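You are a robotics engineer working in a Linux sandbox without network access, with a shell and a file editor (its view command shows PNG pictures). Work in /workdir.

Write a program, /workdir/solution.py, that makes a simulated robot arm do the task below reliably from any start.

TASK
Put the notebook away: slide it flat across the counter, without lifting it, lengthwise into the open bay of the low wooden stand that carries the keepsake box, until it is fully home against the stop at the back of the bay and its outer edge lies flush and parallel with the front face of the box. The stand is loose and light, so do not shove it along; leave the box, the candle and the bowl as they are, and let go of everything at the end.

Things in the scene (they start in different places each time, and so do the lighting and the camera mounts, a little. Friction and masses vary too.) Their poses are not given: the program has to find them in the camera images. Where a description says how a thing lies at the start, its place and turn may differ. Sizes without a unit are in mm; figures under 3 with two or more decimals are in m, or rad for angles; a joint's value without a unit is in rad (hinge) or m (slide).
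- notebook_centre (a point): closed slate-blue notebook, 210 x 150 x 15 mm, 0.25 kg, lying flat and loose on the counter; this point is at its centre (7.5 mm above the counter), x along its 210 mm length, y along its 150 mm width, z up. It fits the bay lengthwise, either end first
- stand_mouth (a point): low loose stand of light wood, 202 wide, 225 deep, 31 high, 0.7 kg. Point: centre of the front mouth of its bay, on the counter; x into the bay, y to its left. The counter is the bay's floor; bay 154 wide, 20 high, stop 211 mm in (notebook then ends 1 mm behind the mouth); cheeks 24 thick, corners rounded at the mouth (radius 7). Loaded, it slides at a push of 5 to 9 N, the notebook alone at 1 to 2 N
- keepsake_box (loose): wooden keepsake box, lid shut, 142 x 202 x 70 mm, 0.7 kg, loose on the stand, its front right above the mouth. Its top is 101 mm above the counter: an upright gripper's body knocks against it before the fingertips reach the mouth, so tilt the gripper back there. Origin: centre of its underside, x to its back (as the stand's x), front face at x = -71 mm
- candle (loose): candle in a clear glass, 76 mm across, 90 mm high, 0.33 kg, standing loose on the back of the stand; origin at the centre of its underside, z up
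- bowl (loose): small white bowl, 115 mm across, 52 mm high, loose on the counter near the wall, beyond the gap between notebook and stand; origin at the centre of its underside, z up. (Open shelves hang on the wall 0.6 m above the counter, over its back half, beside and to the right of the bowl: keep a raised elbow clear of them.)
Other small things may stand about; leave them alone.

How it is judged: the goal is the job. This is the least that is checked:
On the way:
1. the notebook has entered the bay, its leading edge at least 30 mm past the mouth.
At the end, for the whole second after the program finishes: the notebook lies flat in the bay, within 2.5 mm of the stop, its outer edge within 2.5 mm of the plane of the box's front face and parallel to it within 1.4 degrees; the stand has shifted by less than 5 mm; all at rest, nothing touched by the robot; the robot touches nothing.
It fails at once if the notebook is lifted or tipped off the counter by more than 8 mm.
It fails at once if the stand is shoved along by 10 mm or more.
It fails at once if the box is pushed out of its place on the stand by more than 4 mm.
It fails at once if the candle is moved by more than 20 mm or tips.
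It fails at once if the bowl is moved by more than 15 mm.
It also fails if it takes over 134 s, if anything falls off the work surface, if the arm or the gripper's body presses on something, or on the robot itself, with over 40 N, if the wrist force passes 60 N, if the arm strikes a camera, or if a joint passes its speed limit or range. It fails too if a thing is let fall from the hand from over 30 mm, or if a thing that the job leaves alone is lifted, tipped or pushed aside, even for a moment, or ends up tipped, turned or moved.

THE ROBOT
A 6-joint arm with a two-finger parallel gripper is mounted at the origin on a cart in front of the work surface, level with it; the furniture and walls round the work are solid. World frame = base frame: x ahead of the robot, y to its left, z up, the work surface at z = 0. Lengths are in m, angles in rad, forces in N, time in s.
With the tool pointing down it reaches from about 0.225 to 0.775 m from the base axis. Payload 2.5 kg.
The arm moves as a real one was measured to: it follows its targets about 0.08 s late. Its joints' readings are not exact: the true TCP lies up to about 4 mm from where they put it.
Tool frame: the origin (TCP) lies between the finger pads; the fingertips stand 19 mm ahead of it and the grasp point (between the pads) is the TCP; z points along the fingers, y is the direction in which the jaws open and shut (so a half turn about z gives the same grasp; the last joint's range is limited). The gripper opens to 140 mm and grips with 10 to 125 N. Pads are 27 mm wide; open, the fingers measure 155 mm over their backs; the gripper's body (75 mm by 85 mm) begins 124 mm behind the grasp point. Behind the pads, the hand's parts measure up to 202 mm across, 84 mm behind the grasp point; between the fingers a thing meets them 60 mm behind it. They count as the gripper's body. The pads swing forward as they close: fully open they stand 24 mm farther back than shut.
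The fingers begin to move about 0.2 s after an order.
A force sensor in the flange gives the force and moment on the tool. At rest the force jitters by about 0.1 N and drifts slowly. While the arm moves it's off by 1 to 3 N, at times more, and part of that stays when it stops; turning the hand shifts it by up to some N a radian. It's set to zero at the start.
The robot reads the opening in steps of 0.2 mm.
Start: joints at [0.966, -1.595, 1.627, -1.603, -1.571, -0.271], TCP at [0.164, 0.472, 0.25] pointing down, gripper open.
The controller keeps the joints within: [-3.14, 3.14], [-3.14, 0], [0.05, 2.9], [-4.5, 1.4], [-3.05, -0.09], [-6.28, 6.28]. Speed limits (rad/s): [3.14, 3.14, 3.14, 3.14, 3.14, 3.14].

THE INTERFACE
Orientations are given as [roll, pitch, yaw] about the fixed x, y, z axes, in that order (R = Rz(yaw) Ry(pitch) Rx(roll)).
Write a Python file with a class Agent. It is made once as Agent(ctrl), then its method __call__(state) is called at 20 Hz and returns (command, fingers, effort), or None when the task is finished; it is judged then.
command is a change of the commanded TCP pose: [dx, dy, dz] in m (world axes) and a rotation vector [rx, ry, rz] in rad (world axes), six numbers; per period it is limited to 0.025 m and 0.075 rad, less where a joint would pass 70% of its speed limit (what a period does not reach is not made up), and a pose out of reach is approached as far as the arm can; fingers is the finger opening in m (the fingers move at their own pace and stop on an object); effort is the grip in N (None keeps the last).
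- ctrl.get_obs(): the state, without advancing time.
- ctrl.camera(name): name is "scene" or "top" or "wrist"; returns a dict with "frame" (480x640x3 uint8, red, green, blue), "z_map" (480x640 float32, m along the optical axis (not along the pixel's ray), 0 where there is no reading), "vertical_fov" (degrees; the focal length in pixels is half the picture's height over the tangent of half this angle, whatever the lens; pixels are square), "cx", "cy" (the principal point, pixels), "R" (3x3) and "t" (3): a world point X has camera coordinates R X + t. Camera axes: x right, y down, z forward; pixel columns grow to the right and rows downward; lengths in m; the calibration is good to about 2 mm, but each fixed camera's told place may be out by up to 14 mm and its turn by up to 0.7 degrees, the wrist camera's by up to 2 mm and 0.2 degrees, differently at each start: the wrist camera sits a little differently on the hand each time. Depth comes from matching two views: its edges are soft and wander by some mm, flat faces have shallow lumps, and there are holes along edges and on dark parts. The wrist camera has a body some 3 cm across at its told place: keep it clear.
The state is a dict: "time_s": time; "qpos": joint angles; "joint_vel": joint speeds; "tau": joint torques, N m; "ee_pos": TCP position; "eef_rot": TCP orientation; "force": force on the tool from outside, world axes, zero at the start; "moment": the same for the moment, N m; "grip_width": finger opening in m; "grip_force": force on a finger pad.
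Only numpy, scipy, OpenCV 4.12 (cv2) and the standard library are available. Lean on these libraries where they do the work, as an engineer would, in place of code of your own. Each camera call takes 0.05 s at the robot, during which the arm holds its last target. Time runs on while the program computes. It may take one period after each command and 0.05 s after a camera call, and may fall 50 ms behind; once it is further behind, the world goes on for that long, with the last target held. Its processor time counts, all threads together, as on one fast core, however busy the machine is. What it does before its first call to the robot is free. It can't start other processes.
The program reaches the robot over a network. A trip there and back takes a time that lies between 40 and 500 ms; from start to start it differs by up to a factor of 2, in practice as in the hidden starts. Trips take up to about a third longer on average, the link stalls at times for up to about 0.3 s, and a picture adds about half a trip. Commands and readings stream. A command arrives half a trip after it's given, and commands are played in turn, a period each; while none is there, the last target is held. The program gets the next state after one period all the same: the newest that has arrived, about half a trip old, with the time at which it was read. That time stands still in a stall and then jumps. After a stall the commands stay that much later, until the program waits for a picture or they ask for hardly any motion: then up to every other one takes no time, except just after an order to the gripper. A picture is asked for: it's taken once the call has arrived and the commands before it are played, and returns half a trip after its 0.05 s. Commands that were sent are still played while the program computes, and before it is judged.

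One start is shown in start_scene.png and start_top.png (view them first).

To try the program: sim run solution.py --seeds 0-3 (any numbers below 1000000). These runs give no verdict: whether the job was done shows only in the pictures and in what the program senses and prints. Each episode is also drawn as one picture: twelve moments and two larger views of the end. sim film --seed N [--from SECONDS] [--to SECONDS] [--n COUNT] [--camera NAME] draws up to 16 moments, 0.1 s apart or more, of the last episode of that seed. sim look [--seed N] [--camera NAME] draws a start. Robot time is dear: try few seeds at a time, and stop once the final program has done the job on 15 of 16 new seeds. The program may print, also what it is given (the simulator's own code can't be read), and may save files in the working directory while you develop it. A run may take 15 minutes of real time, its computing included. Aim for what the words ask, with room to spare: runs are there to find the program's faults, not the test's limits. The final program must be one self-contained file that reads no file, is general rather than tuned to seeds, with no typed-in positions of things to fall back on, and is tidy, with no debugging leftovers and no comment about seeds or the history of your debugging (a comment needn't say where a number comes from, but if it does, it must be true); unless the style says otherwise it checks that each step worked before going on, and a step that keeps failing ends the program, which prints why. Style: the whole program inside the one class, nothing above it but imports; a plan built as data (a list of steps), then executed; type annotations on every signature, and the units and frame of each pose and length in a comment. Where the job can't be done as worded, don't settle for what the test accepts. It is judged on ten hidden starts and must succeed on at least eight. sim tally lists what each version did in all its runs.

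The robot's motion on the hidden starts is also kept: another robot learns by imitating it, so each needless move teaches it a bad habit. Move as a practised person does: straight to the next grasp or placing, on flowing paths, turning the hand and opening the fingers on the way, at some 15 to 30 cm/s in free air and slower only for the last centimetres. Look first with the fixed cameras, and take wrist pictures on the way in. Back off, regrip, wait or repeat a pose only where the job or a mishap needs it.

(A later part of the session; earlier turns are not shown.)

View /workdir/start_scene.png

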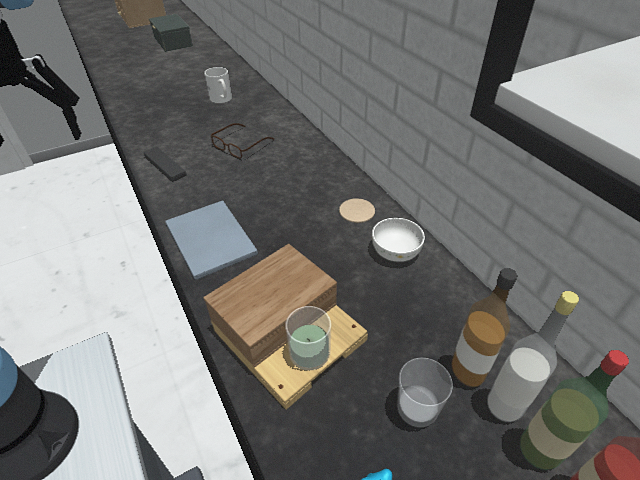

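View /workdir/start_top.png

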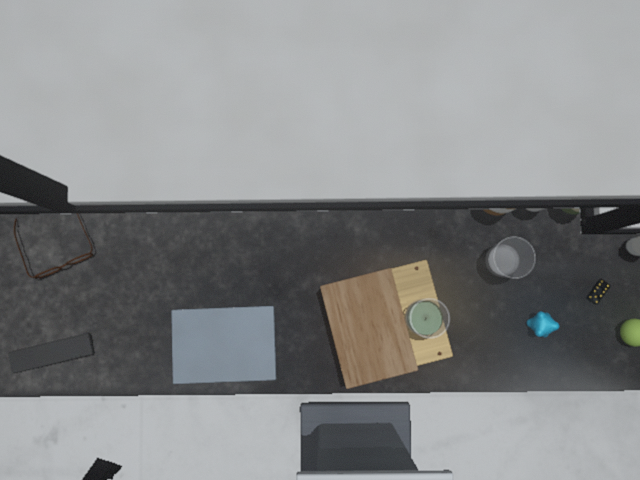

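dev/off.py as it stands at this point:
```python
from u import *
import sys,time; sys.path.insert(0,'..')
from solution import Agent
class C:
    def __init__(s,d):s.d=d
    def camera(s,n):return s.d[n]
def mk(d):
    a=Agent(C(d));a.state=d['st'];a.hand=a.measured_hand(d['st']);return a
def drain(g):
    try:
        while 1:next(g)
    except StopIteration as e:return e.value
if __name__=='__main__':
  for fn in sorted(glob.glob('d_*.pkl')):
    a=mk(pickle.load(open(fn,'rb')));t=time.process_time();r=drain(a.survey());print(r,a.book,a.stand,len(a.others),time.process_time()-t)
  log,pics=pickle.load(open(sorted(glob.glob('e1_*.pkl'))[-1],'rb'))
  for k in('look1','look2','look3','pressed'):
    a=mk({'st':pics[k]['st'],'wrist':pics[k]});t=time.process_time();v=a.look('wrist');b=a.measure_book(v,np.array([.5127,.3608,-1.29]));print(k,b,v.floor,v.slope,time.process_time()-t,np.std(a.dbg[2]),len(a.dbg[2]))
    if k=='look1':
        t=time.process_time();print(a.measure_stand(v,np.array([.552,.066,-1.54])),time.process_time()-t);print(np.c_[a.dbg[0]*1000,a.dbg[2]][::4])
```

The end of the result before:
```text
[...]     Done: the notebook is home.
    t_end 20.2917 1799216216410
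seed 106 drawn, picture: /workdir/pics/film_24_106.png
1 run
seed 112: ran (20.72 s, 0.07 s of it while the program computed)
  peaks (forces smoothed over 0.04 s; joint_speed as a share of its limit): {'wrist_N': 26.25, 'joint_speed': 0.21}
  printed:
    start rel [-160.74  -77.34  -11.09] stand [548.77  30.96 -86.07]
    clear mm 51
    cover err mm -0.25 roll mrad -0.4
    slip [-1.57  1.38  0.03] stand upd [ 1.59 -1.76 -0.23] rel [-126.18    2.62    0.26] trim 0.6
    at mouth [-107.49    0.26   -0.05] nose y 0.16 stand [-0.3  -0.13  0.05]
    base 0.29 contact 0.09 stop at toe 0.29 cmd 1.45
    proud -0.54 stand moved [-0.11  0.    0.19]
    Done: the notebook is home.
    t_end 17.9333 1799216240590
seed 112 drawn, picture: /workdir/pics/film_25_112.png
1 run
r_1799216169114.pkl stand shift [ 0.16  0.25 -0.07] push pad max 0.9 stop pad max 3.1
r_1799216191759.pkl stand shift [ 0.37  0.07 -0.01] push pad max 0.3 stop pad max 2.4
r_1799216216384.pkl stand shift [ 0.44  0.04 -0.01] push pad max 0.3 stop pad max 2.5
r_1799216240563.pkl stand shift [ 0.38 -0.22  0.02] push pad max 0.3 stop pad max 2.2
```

```bash
cd /workdir/dev; python3 - <<'E'
from off import *
out=[]
for fn in sorted(glob.glob('r_*.pkl')):
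    log,pics=pickle.load(open(fn,'rb'))
    if any(p['name']=='wrist' for p in pics):continue
    a=Agent(C({p['name']:p['shot'] for p in pics}));a.hand=pics[0]['hand'];drain(a.survey());v=a.look('top')
    X,Y=np.meshgrid(np.arange(-.36,.04,.001),np.arange(.2,-.28,-.001))
    im=a.sample(v.colour,a.project(v,a.stand,np.dstack([X,Y,X*0+.03]))[0])[...,::-1].copy()
    px=lambda x,y:(int((x+.36)*1000),int((.2-y)*1000))
    cv2.rectangle(im,px(-.21,.075),px(0,-.075),(0,255,0),1)
    for x,y in a.others[::3]:cv2.circle(im,px(x,y),0,(0,0,255))
    out.append(im)
cv2.imwrite('../m.png',np.hstack(out))
E
```

View /workdir/m.png

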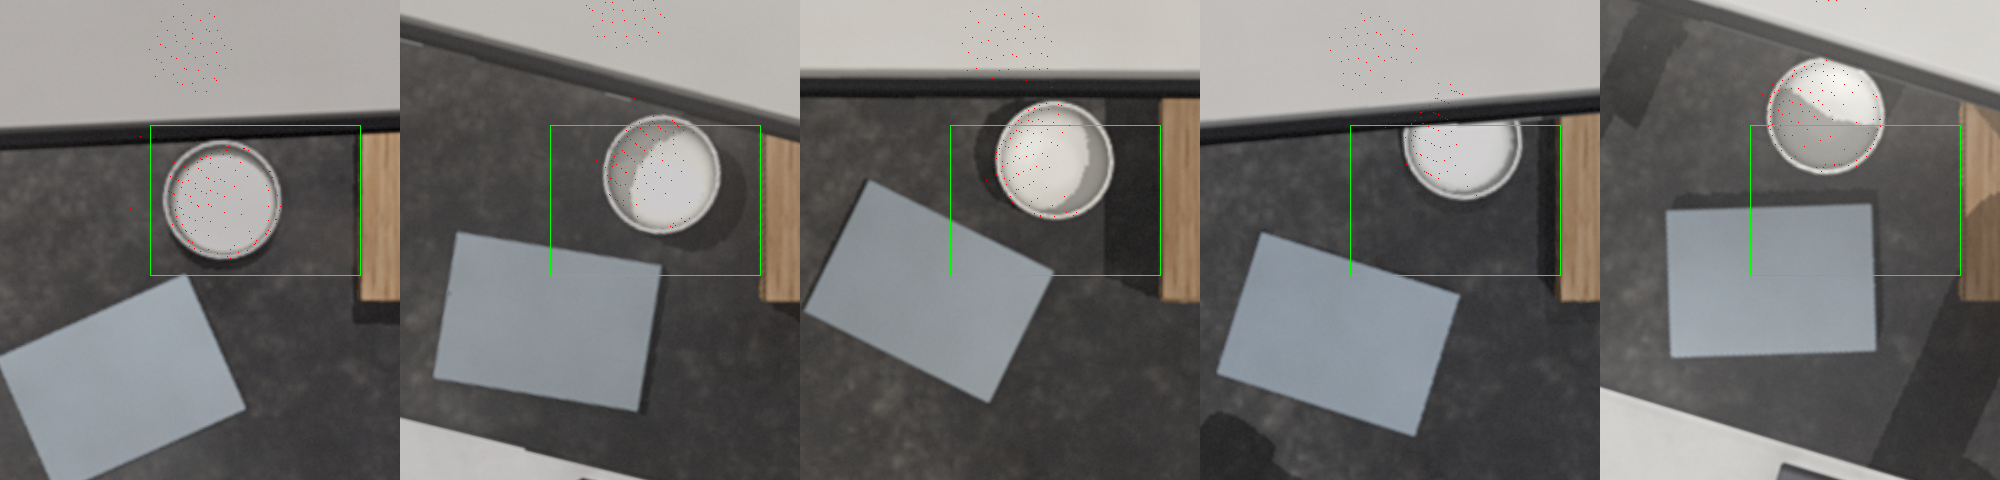

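```bash
cd /workdir; cat solution.py; awk 'length>100{print FILENAME": "FNR": "length}' solution.py
```

```text
from typing import Any, Callable, Generator, NamedTuple

import cv2
import numpy as np
from scipy.optimize import least_squares
from scipy.spatial.transform import Rotation


class Agent:
    """Slides the notebook into the bay of the stand.

    Two spread fingertips press on the cover, slide the notebook into line and start it into
    the bay. They then step behind it and push it on until they feel the stop.

    Units are m, rad, N and s. Frames and poses:
      world     the robot's base frame, z up, the counter at z = 0.
      flat pose [x, y, heading] of a thing on the counter, in the world unless said otherwise.
      notebook  origin under its centre, x along its length towards the stand, z up.
      stand     origin on the counter in the middle of the mouth, x into the bay, z up.
      hand pose [x, y, z, heading, roll, tilt] of the TCP in the world. With roll = tilt = 0
                the fingers point down, the jaws open across the heading and the wrist camera
                trails. Tilt leans the hand back; roll turns it about the heading.
    """

    # A step yields one hand pose per period, and returns None or what went wrong.
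    Action = Generator[np.ndarray, None, str | None]

    class Step(NamedTuple):
        name: str
        action: Callable[[], Any]
        tries: int

    class View(NamedTuple):
        """A picture whose camera pose is levelled on the counter seen in it."""
        colour: np.ndarray  # red, green, blue
        depth: np.ndarray   # m along the optical axis, 0 where unknown
        lens: np.ndarray    # 3 x 3 camera matrix, pixels
        turn: np.ndarray    # 3 x 3 rotation, world to camera
        eye: np.ndarray     # camera centre, m, world
        floor: float        # height of the counter by the told camera pose, m, world
        slope: np.ndarray   # dz/dx and dz/dy of the counter by the told camera pose
        tint: float         # blue over red of the counter

    # Things, m, each in its own frame.
    BOOK_LENGTH, BOOK_WIDTH, BOOK_HEIGHT = 0.210, 0.150, 0.015
    BOX_DEPTH, BOX_TOP = 0.142, 0.101
    STAND_DEPTH, STAND_WIDTH, STAND_HEIGHT = 0.225, 0.202, 0.031
    BAY_DEPTH, BAY_WIDTH, BAY_HEIGHT, CHEEK_RADIUS = 0.211, 0.154, 0.020, 0.007
    BEVEL = 0.0007  # a rounded lower edge shows this much farther in and higher up

    # The hand. The tilt keeps it off the box, yet leaves the pads' front corners low enough
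    # to push on the notebook's edge.
    FLAT = [0, 1, 3]         # the part of a hand pose that is its flat pose
    PERIOD = 0.05            # s
    OPENING = 0.124          # m between the pads; both stand on the cover
    EFFORT = 60.0            # N
    TILT = 0.30              # rad
    TIP_AHEAD = 0.0013       # m from the TCP to the fingertips at this opening, tool z
    PAD_HALF = 0.0135        # m, half a pad's width, tool x
    # Rear (heel) and front (toe) corner of the tilted fingertips, m from the TCP.
    HEEL_BELOW = TIP_AHEAD * np.cos(TILT) + PAD_HALF * np.sin(TILT)   # world z
    HEEL_BEHIND = PAD_HALF * np.cos(TILT) - TIP_AHEAD * np.sin(TILT)  # along the heading
    TOE_AHEAD = PAD_HALF * np.cos(TILT) + TIP_AHEAD * np.sin(TILT)    # along the heading
    SENSOR_BEHIND = 0.31     # m, tool z, from the fingertips to where the moment is taken
    SAG = 0.00015            # m per N and m of reach that the arm yields upwards
    TWIST = 0.00017          # rad per N that this yielding turns the hand
    ROLL_STIFFNESS = 200.0   # N m per rad of the two fingertips on the cover

    # The job.
    LOOK_HEIGHT = 0.095      # m, world z of the TCP for the wrist picture on the way in
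    PRESS_FORCE = 20.0       # N on the cover, both fingertips together
    LINE_UP_GAP = 0.018      # m from the lined-up notebook to the mouth, stand x
    RUN_IN = 0.012           # m of straight sliding before that, stand x
    ENTRY_DEPTH = 0.055      # m that the notebook is slid in from above, stand x
    SKIM = 0.003             # m from the counter up to the pushing fingertips
    STOP_FORCE = 0.7         # N on a pad, over the sliding force, that means the stop is reached
    JAM_FORCE = 5.0          # N on a pad at which the push is given up
    FORCE_LIMIT = 48.0       # N on the wrist at which the job is given up

    def __init__(self, ctrl: Any) -> None:
        cv2.setNumThreads(1)
        self.ctrl = ctrl
        self.state: dict[str, Any] = {}
        self.hand = np.zeros(6)          # commanded hand pose
        self.book = np.zeros(3)          # flat pose of the notebook
        self.stand = np.zeros(3)         # flat pose of the stand
        self.others = np.zeros((0, 2))   # x, y of points on other things, m, stand frame
        self.cover_z = 0.0               # world z of the TCP when the heels touch the cover, m
        self.slope = np.zeros(2)         # dz/dx, dz/dy of the counter as the joints read it
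        self.trim = 0.0                  # roll, on top of that slope, that loads both tips alike, rad
        self.tare = np.zeros(6)          # force (N) and moment (N m) read out of contact, world
        plan = [
            self.Step("survey the counter", self.survey, 2),
            self.Step("find a clear way to the bay", self.check_way, 1),
            self.Step("reach over the notebook", self.reach, 2),
            self.Step("press on the cover", self.press, 1),
            self.Step("line the notebook up with the bay", self.line_up, 5),
            self.Step("start it into the bay", self.enter, 1),
            self.Step("push it home and let go", self.push_home, 3),
        ]
        self.targets = self.execute(plan)

    def __call__(self, state: dict[str, Any]) -> tuple[np.ndarray, float, float] | None:
        if not self.state:
            self.hand = self.measured_hand(state)
        self.state = state
        target = next(self.targets, None)
        if target is None:
            return None
        turn = self.orientation(target) * self.orientation(self.hand).inv()
        command = np.r_[target[:3] - self.hand[:3], turn.as_rotvec()]
        self.hand = target.copy()
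        return command, self.OPENING, self.EFFORT

    def execute(self, plan: list[Step]) -> Action:
        """Runs the steps in turn. One that keeps failing ends the job, with the hand clear."""
        for step in plan:
            for _ in range(step.tries):
                try:
                    fault = yield from step.action()
                except RuntimeError as error:
                    fault = str(error)
                    break
                if fault is None:
                    break
                print(f"{step.name}: {fault}")
            if fault is not None:
                print(f"Stopped, could not {step.name}: {fault}")
                if self.hand[2] < self.LOOK_HEIGHT / 2:
                    yield from self.withdraw()
                return fault
        print("Done: the notebook is home.")
        return None

    # ------------------------------------------------------------------ steps

    def survey(self) -> Action:
        """Finds the notebook, the stand and whatever else is about with the fixed cameras."""
        yield from ()
        top, scene = self.look("top"), self.look("scene")
        book = self.find_anywhere(top, self.BOOK_LENGTH, self.BOOK_WIDTH, self.BOOK_HEIGHT)
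        if book is None:
            return "the notebook is not in sight"
        stands = [self.find_stand(view, book) for view in (top, scene)]
        if stands[0] is None or stands[1] is None:
            return "the box is not in sight"
        self.stand = stands[0]
        book[2] = self.stand[2] + self.wrap(2 * (book[2] - self.stand[2])) / 2
        book = self.measure_book(top, book)
        if book is None:
            return "the notebook's edges do not show"
        self.book = book
        self.others = self.find_others(scene, stands[1], self.relative(self.stand, book))
        return None

    def check_way(self) -> Action:
        """Makes sure that the notebook can get to the bay without touching anything else."""
        yield from ()
        half = np.array([self.BOOK_LENGTH, self.BOOK_WIDTH]) / 2 - 0.004  # m, notebook frame
        for pose in self.sliding_path():
            hits = np.all(np.abs(self.into(pose, self.others)) < half, axis=1)
            if hits.sum() > 5:
                x, y = self.out_of(self.stand, self.others[hits]).mean(axis=0)
                return f"something that must not be moved is in it, at x = {x:.2f} m, y = {y:.2f} m"
        return None

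    def reach(self) -> Action:
        """Flies to above the notebook and measures it with the wrist camera."""
        above = self.hand_pose(self.book, self.HEEL_BEHIND, self.LOOK_HEIGHT)
        yield from self.glide([(above, 0.30)], blend=0.6)
        view = self.look("wrist")
        book = self.measure_book(view, self.book)
        if book is None:
            return "the wrist camera does not find the notebook"
        # The top camera's error is the same for the stand as for the notebook.
        self.stand = self.compose(book, self.relative(self.book, self.stand))
        self.book = book
        self.cover_z = view.floor + self.BOOK_HEIGHT + self.HEEL_BELOW
        self.slope = view.slope
        return None

    def press(self) -> Action:
        """Sets both fingertips down across the middle of the cover."""
        def at(height: float) -> np.ndarray:  # m above the cover
            return self.hand_pose(self.book, self.HEEL_BEHIND, self.cover_z + height)

        self.tare = self.wrench()
        yield from self.glide([(at(0.008), 0.15), (at(-0.0008), 0.025)])
        lowest = self.cover_z - 0.007
        for _ in range(round(4.0 / self.PERIOD)):
            if self.state["grip_force"] > 1.5:
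                break
            if self.state["grip_force"] < 0.05:
                self.tare += 0.5 * (self.wrench() - self.tare)
            target = self.hand.copy()
            reached = self.state["ee_pos"][2]
            target[2] = min(target[2], max(target[2] - 0.0003, reached - 0.002, lowest))
            yield target
        else:
            return "the fingertips do not meet the cover"
        self.cover_z = self.state["ee_pos"][2]
        for _ in range(5):
            yield self.pressing(self.hand)
        return None

    def line_up(self) -> Action:
        """Slides the notebook to just in front of the mouth and checks how it lies there."""
        *way, goal = self.sliding_path()[1:]
        yield from self.slide([(pose, 0.15) for pose in way] + [(goal, 0.05)])
        view = self.look("wrist")
        book, stand = self.measure_book(view, self.book), self.measure_stand(view, self.stand)
        if book is None or stand is None:
            return "the wrist camera does not find the notebook and the mouth"
        self.book, self.stand = book, stand
        ahead, aside, turned = self.relative(stand, book)
        gap = -ahead - self.BOOK_LENGTH / 2
        if abs(aside) > 0.009 or abs(turned) > 0.035 or gap < 0.012:
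            return (f"it lies {aside * 1000:.0f} mm aside, turned by {np.degrees(turned):.1f} "
                    f"degrees, {gap * 1000:.0f} mm from the mouth")
        return None

    def enter(self) -> Action:
        """Takes out the last of the misalignment and slides the leading end into the bay."""
        def at(depth: float) -> np.ndarray:  # m from the mouth to the leading edge, stand x
            return np.array([depth - self.BOOK_LENGTH / 2, 0.0, 0.0])

        route = [(at(-0.009), 0.04), (at(0.008), 0.04), (at(self.ENTRY_DEPTH), 0.10)]
        start = self.relative(self.stand, self.book)[0] + self.BOOK_LENGTH / 2  # m, stand x
        origin, axis = self.hand[:2].copy(), self.axis(self.stand)
        outside, inside = [], []  # N that hold the notebook back, before and past the mouth
        for target in self.slide(route):
            depth = start + (self.state["ee_pos"][:2] - origin) @ axis
            if depth > start:
                (inside if depth > 0 else outside).append(-self.state["force"][:2] @ axis)
            yield target
        if outside and inside and np.median(inside) - np.median(outside) > 5.0:
            return "it catches on the mouth"
        return None

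    def push_home(self) -> Action:
        """Steps behind the notebook, pushes it to the stop, lets go and checks that it is flush."""
        def at(toe: float, z: float) -> np.ndarray:  # toes at stand x, TCP at world z, m
            return self.hand_pose(self.stand, toe - self.TOE_AHEAD, z)

        edge = self.relative(self.stand, self.book)[0] - self.BOOK_LENGTH / 2  # m, stand x
        home = self.BAY_DEPTH - self.BOOK_LENGTH                               # m, stand x
        low, high = self.cover_z - self.BOOK_HEIGHT + self.SKIM, self.cover_z + 0.020
        lift = self.hand.copy()
        lift[2] = max(lift[2], self.cover_z + 0.012)
        route = [(lift, 0.08), (at(edge - 0.016, high), 0.22), (at(edge - 0.016, low), 0.09)]
        if edge < -0.030:
            route += [(at(edge + 0.003, low), 0.06), (at(home - 0.015, low), 0.14)]
        for target in self.glide(route + [(at(home - 0.005, low), 0.03)]):
            if self.state["ee_pos"][2] < low + 0.002 and self.state["grip_force"] > self.JAM_FORCE:
                raise RuntimeError("it sticks on the way in")
            yield target
        yield from self.feel_for_stop(home + 0.004)
        yield from self.withdraw()
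        proud = self.measure_flush(self.look("wrist"))
        if proud is None:
            raise RuntimeError("the wrist camera does not see the notebook's outer edge")
        self.book = self.compose(self.stand, np.array([self.BOOK_LENGTH / 2 - proud, 0.0, 0.0]))
        if proud > 0.0005:
            return f"it stands {proud * 1000:.1f} mm proud of the box"
        return None

    # ----------------------------------------------------------------- motion

    def glide(self, route: list[tuple[np.ndarray, float]], blend: float = 0.4) -> Action:
        """Moves through (hand pose, m/s) pairs, the corners rounded over `blend` s."""
        poses = np.array([self.hand] + [pose for pose, _ in route])
        steps = np.diff(poses, axis=0)
        lever = 0.2  # m, turns rad into the m travelled by the hand's outer parts
        lengths = np.maximum(np.linalg.norm(steps[:, :3], axis=1),
                             lever * np.linalg.norm(steps[:, 3:], axis=1))
        times = np.r_[0.0, np.cumsum(lengths / [speed for _, speed in route] + 1e-6)]
        window = np.hanning(round(blend / self.PERIOD) + 2)[1:-1]
        clock = self.PERIOD * np.arange(2 - len(window), times[-1] / self.PERIOD + len(window))
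        track = [np.convolve(np.interp(clock, times, column), window / window.sum(), "valid")
                 for column in poses.T]
        yield from np.array(track).T
        return None

    def pressing(self, target: np.ndarray) -> np.ndarray:
        """The hand pose `target`, its height and roll set to press both fingertips alike.

        The cover's height and the level roll are taken from each reading by itself, so it does
< truncated lines 288-397 >
...      return self.View(shot["frame"], depth, lens, turn @ level.T, eye, plane[2], plane[:2], tint)

    @staticmethod
    def cloud(view: View, stride: int) -> tuple[np.ndarray, np.ndarray]:
        """World points (m, NaN where unknown) and colours of every `stride`-th pixel."""
        rows, columns = np.mgrid[:view.depth.shape[0]:stride, :view.depth.shape[1]:stride]
        depth = view.depth[::stride, ::stride]
        rays = np.dstack([columns, rows, np.ones_like(rows)]) @ (np.linalg.inv(view.lens).T @ view.turn)
        points = view.eye + rays * np.where(depth > 0, depth, np.nan)[..., None]
        return points, view.colour[::stride, ::stride].astype(float)

    def project(self, view: View, pose: np.ndarray, points: np.ndarray) -> tuple[np.ndarray, np.ndarray]:
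        """Pixels and depths (m) of `points` (m) given in the frame of the flat pose `pose`."""
        world = np.concatenate([self.out_of(pose, points[..., :2]), points[..., 2:]], axis=-1)
        seen = (world - view.eye) @ (view.lens @ view.turn).T
        return seen[..., :2] / seen[..., 2:], seen[..., 2]

    @staticmethod
    def sample(image: np.ndarray, pixels: np.ndarray, mode: int = cv2.INTER_LINEAR) -> np.ndarray:
        """Values of `image` at a 2-D array of pixels, 0 outside it."""
        return cv2.remap(image, pixels.astype(np.float32), None, mode)

    def find_anywhere(self, view: View, length: float, width: float, height: float) -> np.ndarray | None:
        """Flat pose of the rectangular top (sizes in m) found at `height` m above the counter."""
        points, _ = self.cloud(view, 2)
        mask = (np.abs(points[..., 2] - height) < 0.007).astype(np.float32)
        if not mask.any():
            return None
        middle = (mask * cv2.GaussianBlur(mask, (0, 0), 10)).argmax()
        guess = np.r_[points.reshape(-1, 3)[middle, :2], 0.0]
        size = (length, width, height)
        rough = self.match_top(view, guess, size, np.radians(np.arange(-90, 90, 6)), 0.005, 0.08)
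        if rough is None:
            return None
        return self.match_top(view, rough, size, np.radians(np.arange(-5, 5.1, 0.5)), 0.002, 0.015)

    def match_top(self, view: View, guess: np.ndarray, size: tuple[float, float, float],
                  turns: np.ndarray, cell: float, reach: float) -> np.ndarray | None:
        """Flat pose of a top of `size` (length, width, height; m) within `reach` m of `guess`.

        Each grid cell of `cell` m at that height counts for the top if a surface is seen there,
        against it if the camera sees through, and not at all if it is hidden.
        """
        length, width, height = size
        half = round((np.hypot(length, width) / 2 + reach) / cell)
        line = np.arange(-half, half + 1) * cell
        grid = np.dstack([*np.meshgrid(line, line), np.full((len(line),) * 2, height)])
        pixels, expected = self.project(view, guess, grid)
        seen = self.sample(view.depth, pixels, cv2.INTER_NEAREST)
        above = (view.eye[2] - height) * (1 - seen / expected)  # m, world z
        votes = np.select([seen == 0, above < -0.007, above < 0.010], [0, -1, 1]).astype(np.float32)
        box = (round(length / cell) | 1, round(width / cell) | 1)
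        best, pose = 0.3, None
        for turn in turns:
            warp = cv2.getRotationMatrix2D((half, half), np.degrees(turn), 1.0)
            turned = cv2.warpAffine(votes, warp, votes.shape)
            score = cv2.blur(turned, box, borderType=cv2.BORDER_CONSTANT)
            _, peak, _, where = cv2.minMaxLoc(score)
            if peak > best:
                centre = np.r_[(np.array(where) - half) * cell, 0.0]
                best, pose = peak, self.compose(guess + [0.0, 0.0, turn], centre)
        return pose

    def find_stand(self, view: View, book: np.ndarray) -> np.ndarray | None:
        """Flat pose of the stand, from the box on it; the mouth faces the flat pose `book`."""
        box = self.find_anywhere(view, self.BOX_DEPTH, self.STAND_WIDTH, self.BOX_TOP)
        if box is None:
            return None
        if self.relative(box, book)[0] > 0:
            box[2] += np.pi
        box[2] = self.hand[3] + self.wrap(box[2] - self.hand[3])
        rough = self.compose(box, np.array([-self.BOX_DEPTH / 2, 0.0, 0.0]))
        # A face turned to the camera is outlined by its lower edge, any other by its upper one.
        eye, y, x = self.into(rough, view.eye[:2]), self.STAND_WIDTH / 2, self.BOX_DEPTH - 0.010
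        front = self.BAY_HEIGHT if eye[0] < 0 else self.BOX_TOP
        left, right = (0.0 if side * eye[1] > y else self.BOX_TOP for side in (1, -1))
        edges = [[(x, y, left), (0.010, y, left)],
                 [(0.0, y - 0.010, front), (0.0, 0.010 - y, front)],
                 [(0.010, -y, right), (x, -y, right)]]
        return self.fit_edges(view, self.woodiness(view), rough, np.array(edges), 0.003)

    def find_others(self, view: View, stand: np.ndarray, book: np.ndarray) -> np.ndarray:
        """x, y (m, stand frame) of low points that are not counter, stand or notebook.

        `stand` is the stand's flat pose in this view, `book` the notebook's in the stand frame.
        """
        stride, margin = 2, 0.012
        points, colours = self.cloud(view, stride)
        z, light = points[..., 2], colours.mean(axis=2)
        counter = np.median(light[np.abs(z) < 0.003])
        mask = (z > -0.005) & (z < 0.06) & ((z > 0.012) | (light > 2.0 * counter))
        mask = mask.astype(np.uint8)
        blocks = [(stand, (0.0, self.STAND_DEPTH), self.STAND_WIDTH, self.BOX_TOP),
                  (self.compose(stand, book), (-self.BOOK_LENGTH / 2, self.BOOK_LENGTH / 2),
                   self.BOOK_WIDTH, self.BOOK_HEIGHT)]
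        for pose, (front, back), width, height in blocks:
            corners = np.array([[x, side * (width / 2 + margin), z]
                                for x in (front - margin, back + margin)
                                for side in (-1, 1) for z in (0.0, height + margin / 2)])
            outline = np.round(self.project(view, pose, corners)[0] / stride).astype(np.int32)
            cv2.fillConvexPoly(mask, cv2.convexHull(outline), 0)
        mask = cv2.morphologyEx(mask, cv2.MORPH_OPEN, np.ones((3, 3), np.uint8))
        return self.into(stand, points[(mask > 0) & np.isfinite(z)][:, :2])

    def measure_book(self, view: View, guess: np.ndarray) -> np.ndarray | None:
        """Flat pose of the notebook from the far and side edges of its cover."""
        size = (self.BOOK_LENGTH, self.BOOK_WIDTH, self.BOOK_HEIGHT)
        rough = self.match_top(view, guess, size, np.radians(np.arange(-20, 21, 2)), 0.003, 0.03)
        if rough is None:
            return None
        x, y, z = self.BOOK_LENGTH / 2, self.BOOK_WIDTH / 2, self.BOOK_HEIGHT
        edges = [[(0.005 - x, -y, z), (x - 0.005, -y, z)],
                 [(x, 0.005 - y, z), (x, y - 0.005, z)],
                 [(x - 0.005, y, z), (0.005 - x, y, z)]]
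        return self.fit_edges(view, self.blueness(view), rough, np.array(edges), 0.003)

    def measure_stand(self, view: View, guess: np.ndarray) -> np.ndarray | None:
        """Flat pose of the stand from the outline of its mouth."""
        inner, outer = self.BAY_WIDTH / 2, self.STAND_WIDTH / 2
        radius, height = self.CHEEK_RADIUS, self.BAY_HEIGHT
        eye = self.into(guess, view.eye[:2])
        edges = [self.lintel()]
        for side in (1, -1):
            centre = np.array([radius, side * (outer - radius)])
            sight = (centre - eye) / np.linalg.norm(centre - eye)
            rim = centre + side * radius * np.array([-sight[1], sight[0]])
            cheek = [[(*rim, height - 0.002), (*rim, 0.003)],
                     [(0.0, side * (outer - radius), 0.0), (0.0, side * (inner + radius), 0.0)],
                     [(radius, side * inner, 0.0), (0.020, side * inner, 0.0)]]
            edges += [edge[::side] for edge in cheek]
        return self.fit_edges(view, self.woodiness(view), guess, np.array(edges), 0.001)

    def lintel(self) -> list[tuple[float, float, float]]:
        """The edge over the mouth, m, stand frame."""
        y = self.BAY_WIDTH / 2 - 0.010
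        return [(self.BEVEL, side * y, self.BAY_HEIGHT + self.BEVEL) for side in (1, -1)]

    @staticmethod
    def blueness(view: View) -> np.ndarray:
        """An image that is higher on the notebook than on the counter, even in shadow."""
        colour = view.colour.astype(np.float32)
        return colour[..., 2] - 0.6 * view.tint * colour[..., 0]

    @staticmethod
    def woodiness(view: View) -> np.ndarray:
        """An image that is high on wood and near zero on the counter, lit or in shadow."""
        colour = view.colour.astype(np.float32)
        return view.tint * colour[..., 0] - colour[..., 2]

    def fit_edges(self, view: View, image: np.ndarray, pose: np.ndarray, edges: np.ndarray,
                  spacing: float, searches: tuple[int, ...] = (14, 6, 3)) -> np.ndarray | None:
        """Refines a flat pose so that its `edges` lie on steps in `image`; None if they do not.

        An edge is two points (m, the thing's frame), and is probed every `spacing` m. The
        image is higher on its left, as seen from the camera.
        """
        lines = [np.linspace(a, b, int(np.linalg.norm(b - a) / spacing) + 1) for a, b in edges]
        points = np.vstack(lines)
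        ahead = points + np.vstack([np.tile(line[1] - line[0], (len(line), 1)) for line in lines])
        image = cv2.GaussianBlur(image, (0, 0), 0.8)
        nearest = cv2.erode(np.where(view.depth > 0, view.depth, np.float32(10)), np.ones((7, 7)))
        start = pose
        for search in searches:
            pixels, depths = self.project(view, pose, points)
            along = self.project(view, pose, ahead)[0] - pixels
            normal = along[:, ::-1] * [1, -1] / np.linalg.norm(along, axis=1, keepdims=True)
            offsets = np.arange(-search - 1, search + 1.1, 0.5)
            probes = pixels[:, None] + offsets[:, None] * normal[:, None]
            rise = np.gradient(self.sample(image, probes), 0.5, axis=1)
            hidden = self.sample(nearest, probes, cv2.INTER_NEAREST) < 0.85 * depths[:, None]
            rise[hidden] = 0
            peak = rise[:, 2:-2].argmax(axis=1) + 2
            weights = np.take_along_axis(rise, peak[:, None] + np.arange(-2, 3), axis=1)
            good = weights.min(axis=1) > 2.0
            if good.sum() < 30:
                return None
            weights = weights[good] - weights[good].min(axis=1, keepdims=True) + 1e-6
            offset = offsets[peak[good]] + weights @ np.arange(-1, 1.1, 0.5) / weights.sum(axis=1)
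            found = pixels[good] + offset[:, None] * normal[good]

            def misfit(trial: np.ndarray) -> np.ndarray:  # pixels
                across = (self.project(view, trial, points[good])[0] - found) * normal[good]
                return np.r_[across.sum(axis=1), trial - start]

            fit = least_squares(misfit, pose, loss="cauchy", f_scale=search / 6,
                                x_scale=[0.001, 0.001, 0.01], max_nfev=15)
            pose = fit.x
        # Enough probes must agree, on edges that between them fix the whole pose.
        normals = normal[good][np.abs(fit.fun[:-3]) < 1.0]
        support = np.linalg.eigvalsh(normals.T @ normals)
        return pose if support[1] > 25 and (len(edges) == 1 or support[0] > 8) else None

    def measure_flush(self, view: View) -> float | None:
        """How far the outer corner of the notebook stands out of the mouth, m, stand x."""
        stand = self.fit_edges(view, self.woodiness(view), self.stand, np.array([self.lintel()]), 0.001)
        points = self.cloud(view, 2)[0].reshape(-1, 3)
        (x, y), z = self.into(self.stand, points[:, :2]).T, points[:, 2]
        face = (np.abs(y) < 0.045) & (np.abs(z - self.BOOK_HEIGHT / 2) < 0.003) & (x > -0.2)
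        if stand is None or face.sum() < 30:
            return None
        rough = self.compose(stand, np.array([np.median(x[face]), 0.0, 0.0]))
        foot = np.array([[(self.BEVEL, y, self.BEVEL) for y in (0.055, -0.055)]])
        edge = self.fit_edges(view, self.blueness(view), rough, foot, 0.001, (3, 2))
        if edge is None:
            return None
        ahead, _, turned = self.relative(stand, edge)
        return float(abs(turned) * self.BOOK_WIDTH / 2 - ahead)

    # --------------------------------------------------------------- geometry

    def hand_pose(self, pose: np.ndarray, ahead: float, z: float) -> np.ndarray:
        """Working hand pose `ahead` m along the x axis of a flat pose, at world `z` m."""
        roll = self.level_roll(pose[2]) + self.trim
        return np.r_[pose[:2] + ahead * self.axis(pose), z, pose[2], roll, self.TILT]

    def level_roll(self, heading: float) -> float:
        """Roll that follows the counter's slope at a world `heading`, both in rad."""
        return float(self.slope @ [np.sin(heading), -np.cos(heading)])

    @staticmethod
    def orientation(hand: np.ndarray) -> Rotation:
        """Tool-to-world rotation of a hand pose."""
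        return Rotation.from_euler("ZXY", hand[3:] + [np.pi, 0, 0]) * Rotation.from_euler("x", np.pi)

    def measured_hand(self, state: dict[str, Any]) -> np.ndarray:
        """Hand pose as the joints read it."""
        upright = Rotation.from_euler("xyz", state["eef_rot"]) * Rotation.from_euler("x", np.pi)
        yaw, roll, tilt = upright.as_euler("ZXY")
        return np.r_[state["ee_pos"], self.wrap(yaw - np.pi), roll, tilt]

    @staticmethod
    def wrap(angle: float) -> float:
        """The same angle within -pi to pi, rad."""
        return (angle + np.pi) % (2 * np.pi) - np.pi

    @staticmethod
    def axis(pose: np.ndarray) -> np.ndarray:
        """Unit x axis of a flat pose."""
        return np.array([np.cos(pose[2]), np.sin(pose[2])])

    def out_of(self, pose: np.ndarray, points: np.ndarray) -> np.ndarray:
        """x, y (m) given in the frame of a flat pose, in the frame the pose is given in."""
        c, s = self.axis(pose)
        return pose[:2] + points @ np.array([[c, s], [-s, c]])

    def into(self, pose: np.ndarray, points: np.ndarray) -> np.ndarray:
        """The inverse of `out_of`."""
        c, s = self.axis(pose)
        return (points - pose[:2]) @ np.array([[c, -s], [s, c]])

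    def compose(self, pose: np.ndarray, local: np.ndarray) -> np.ndarray:
        """The flat pose that is `local` in the frame of `pose`."""
        return np.r_[self.out_of(pose, local[:2]), pose[2] + local[2]]

    def relative(self, pose: np.ndarray, other: np.ndarray) -> np.ndarray:
        """The flat pose `other` in the frame of `pose`."""
        return np.r_[self.into(pose, other[:2]), self.wrap(other[2] - pose[2])]
solution.py: 90: 102
solution.py: 381: 102
solution.py: 404: 104
solution.py: 408: 105
solution.py: 419: 105
solution.py: 591: 104
solution.py: 619: 101
```

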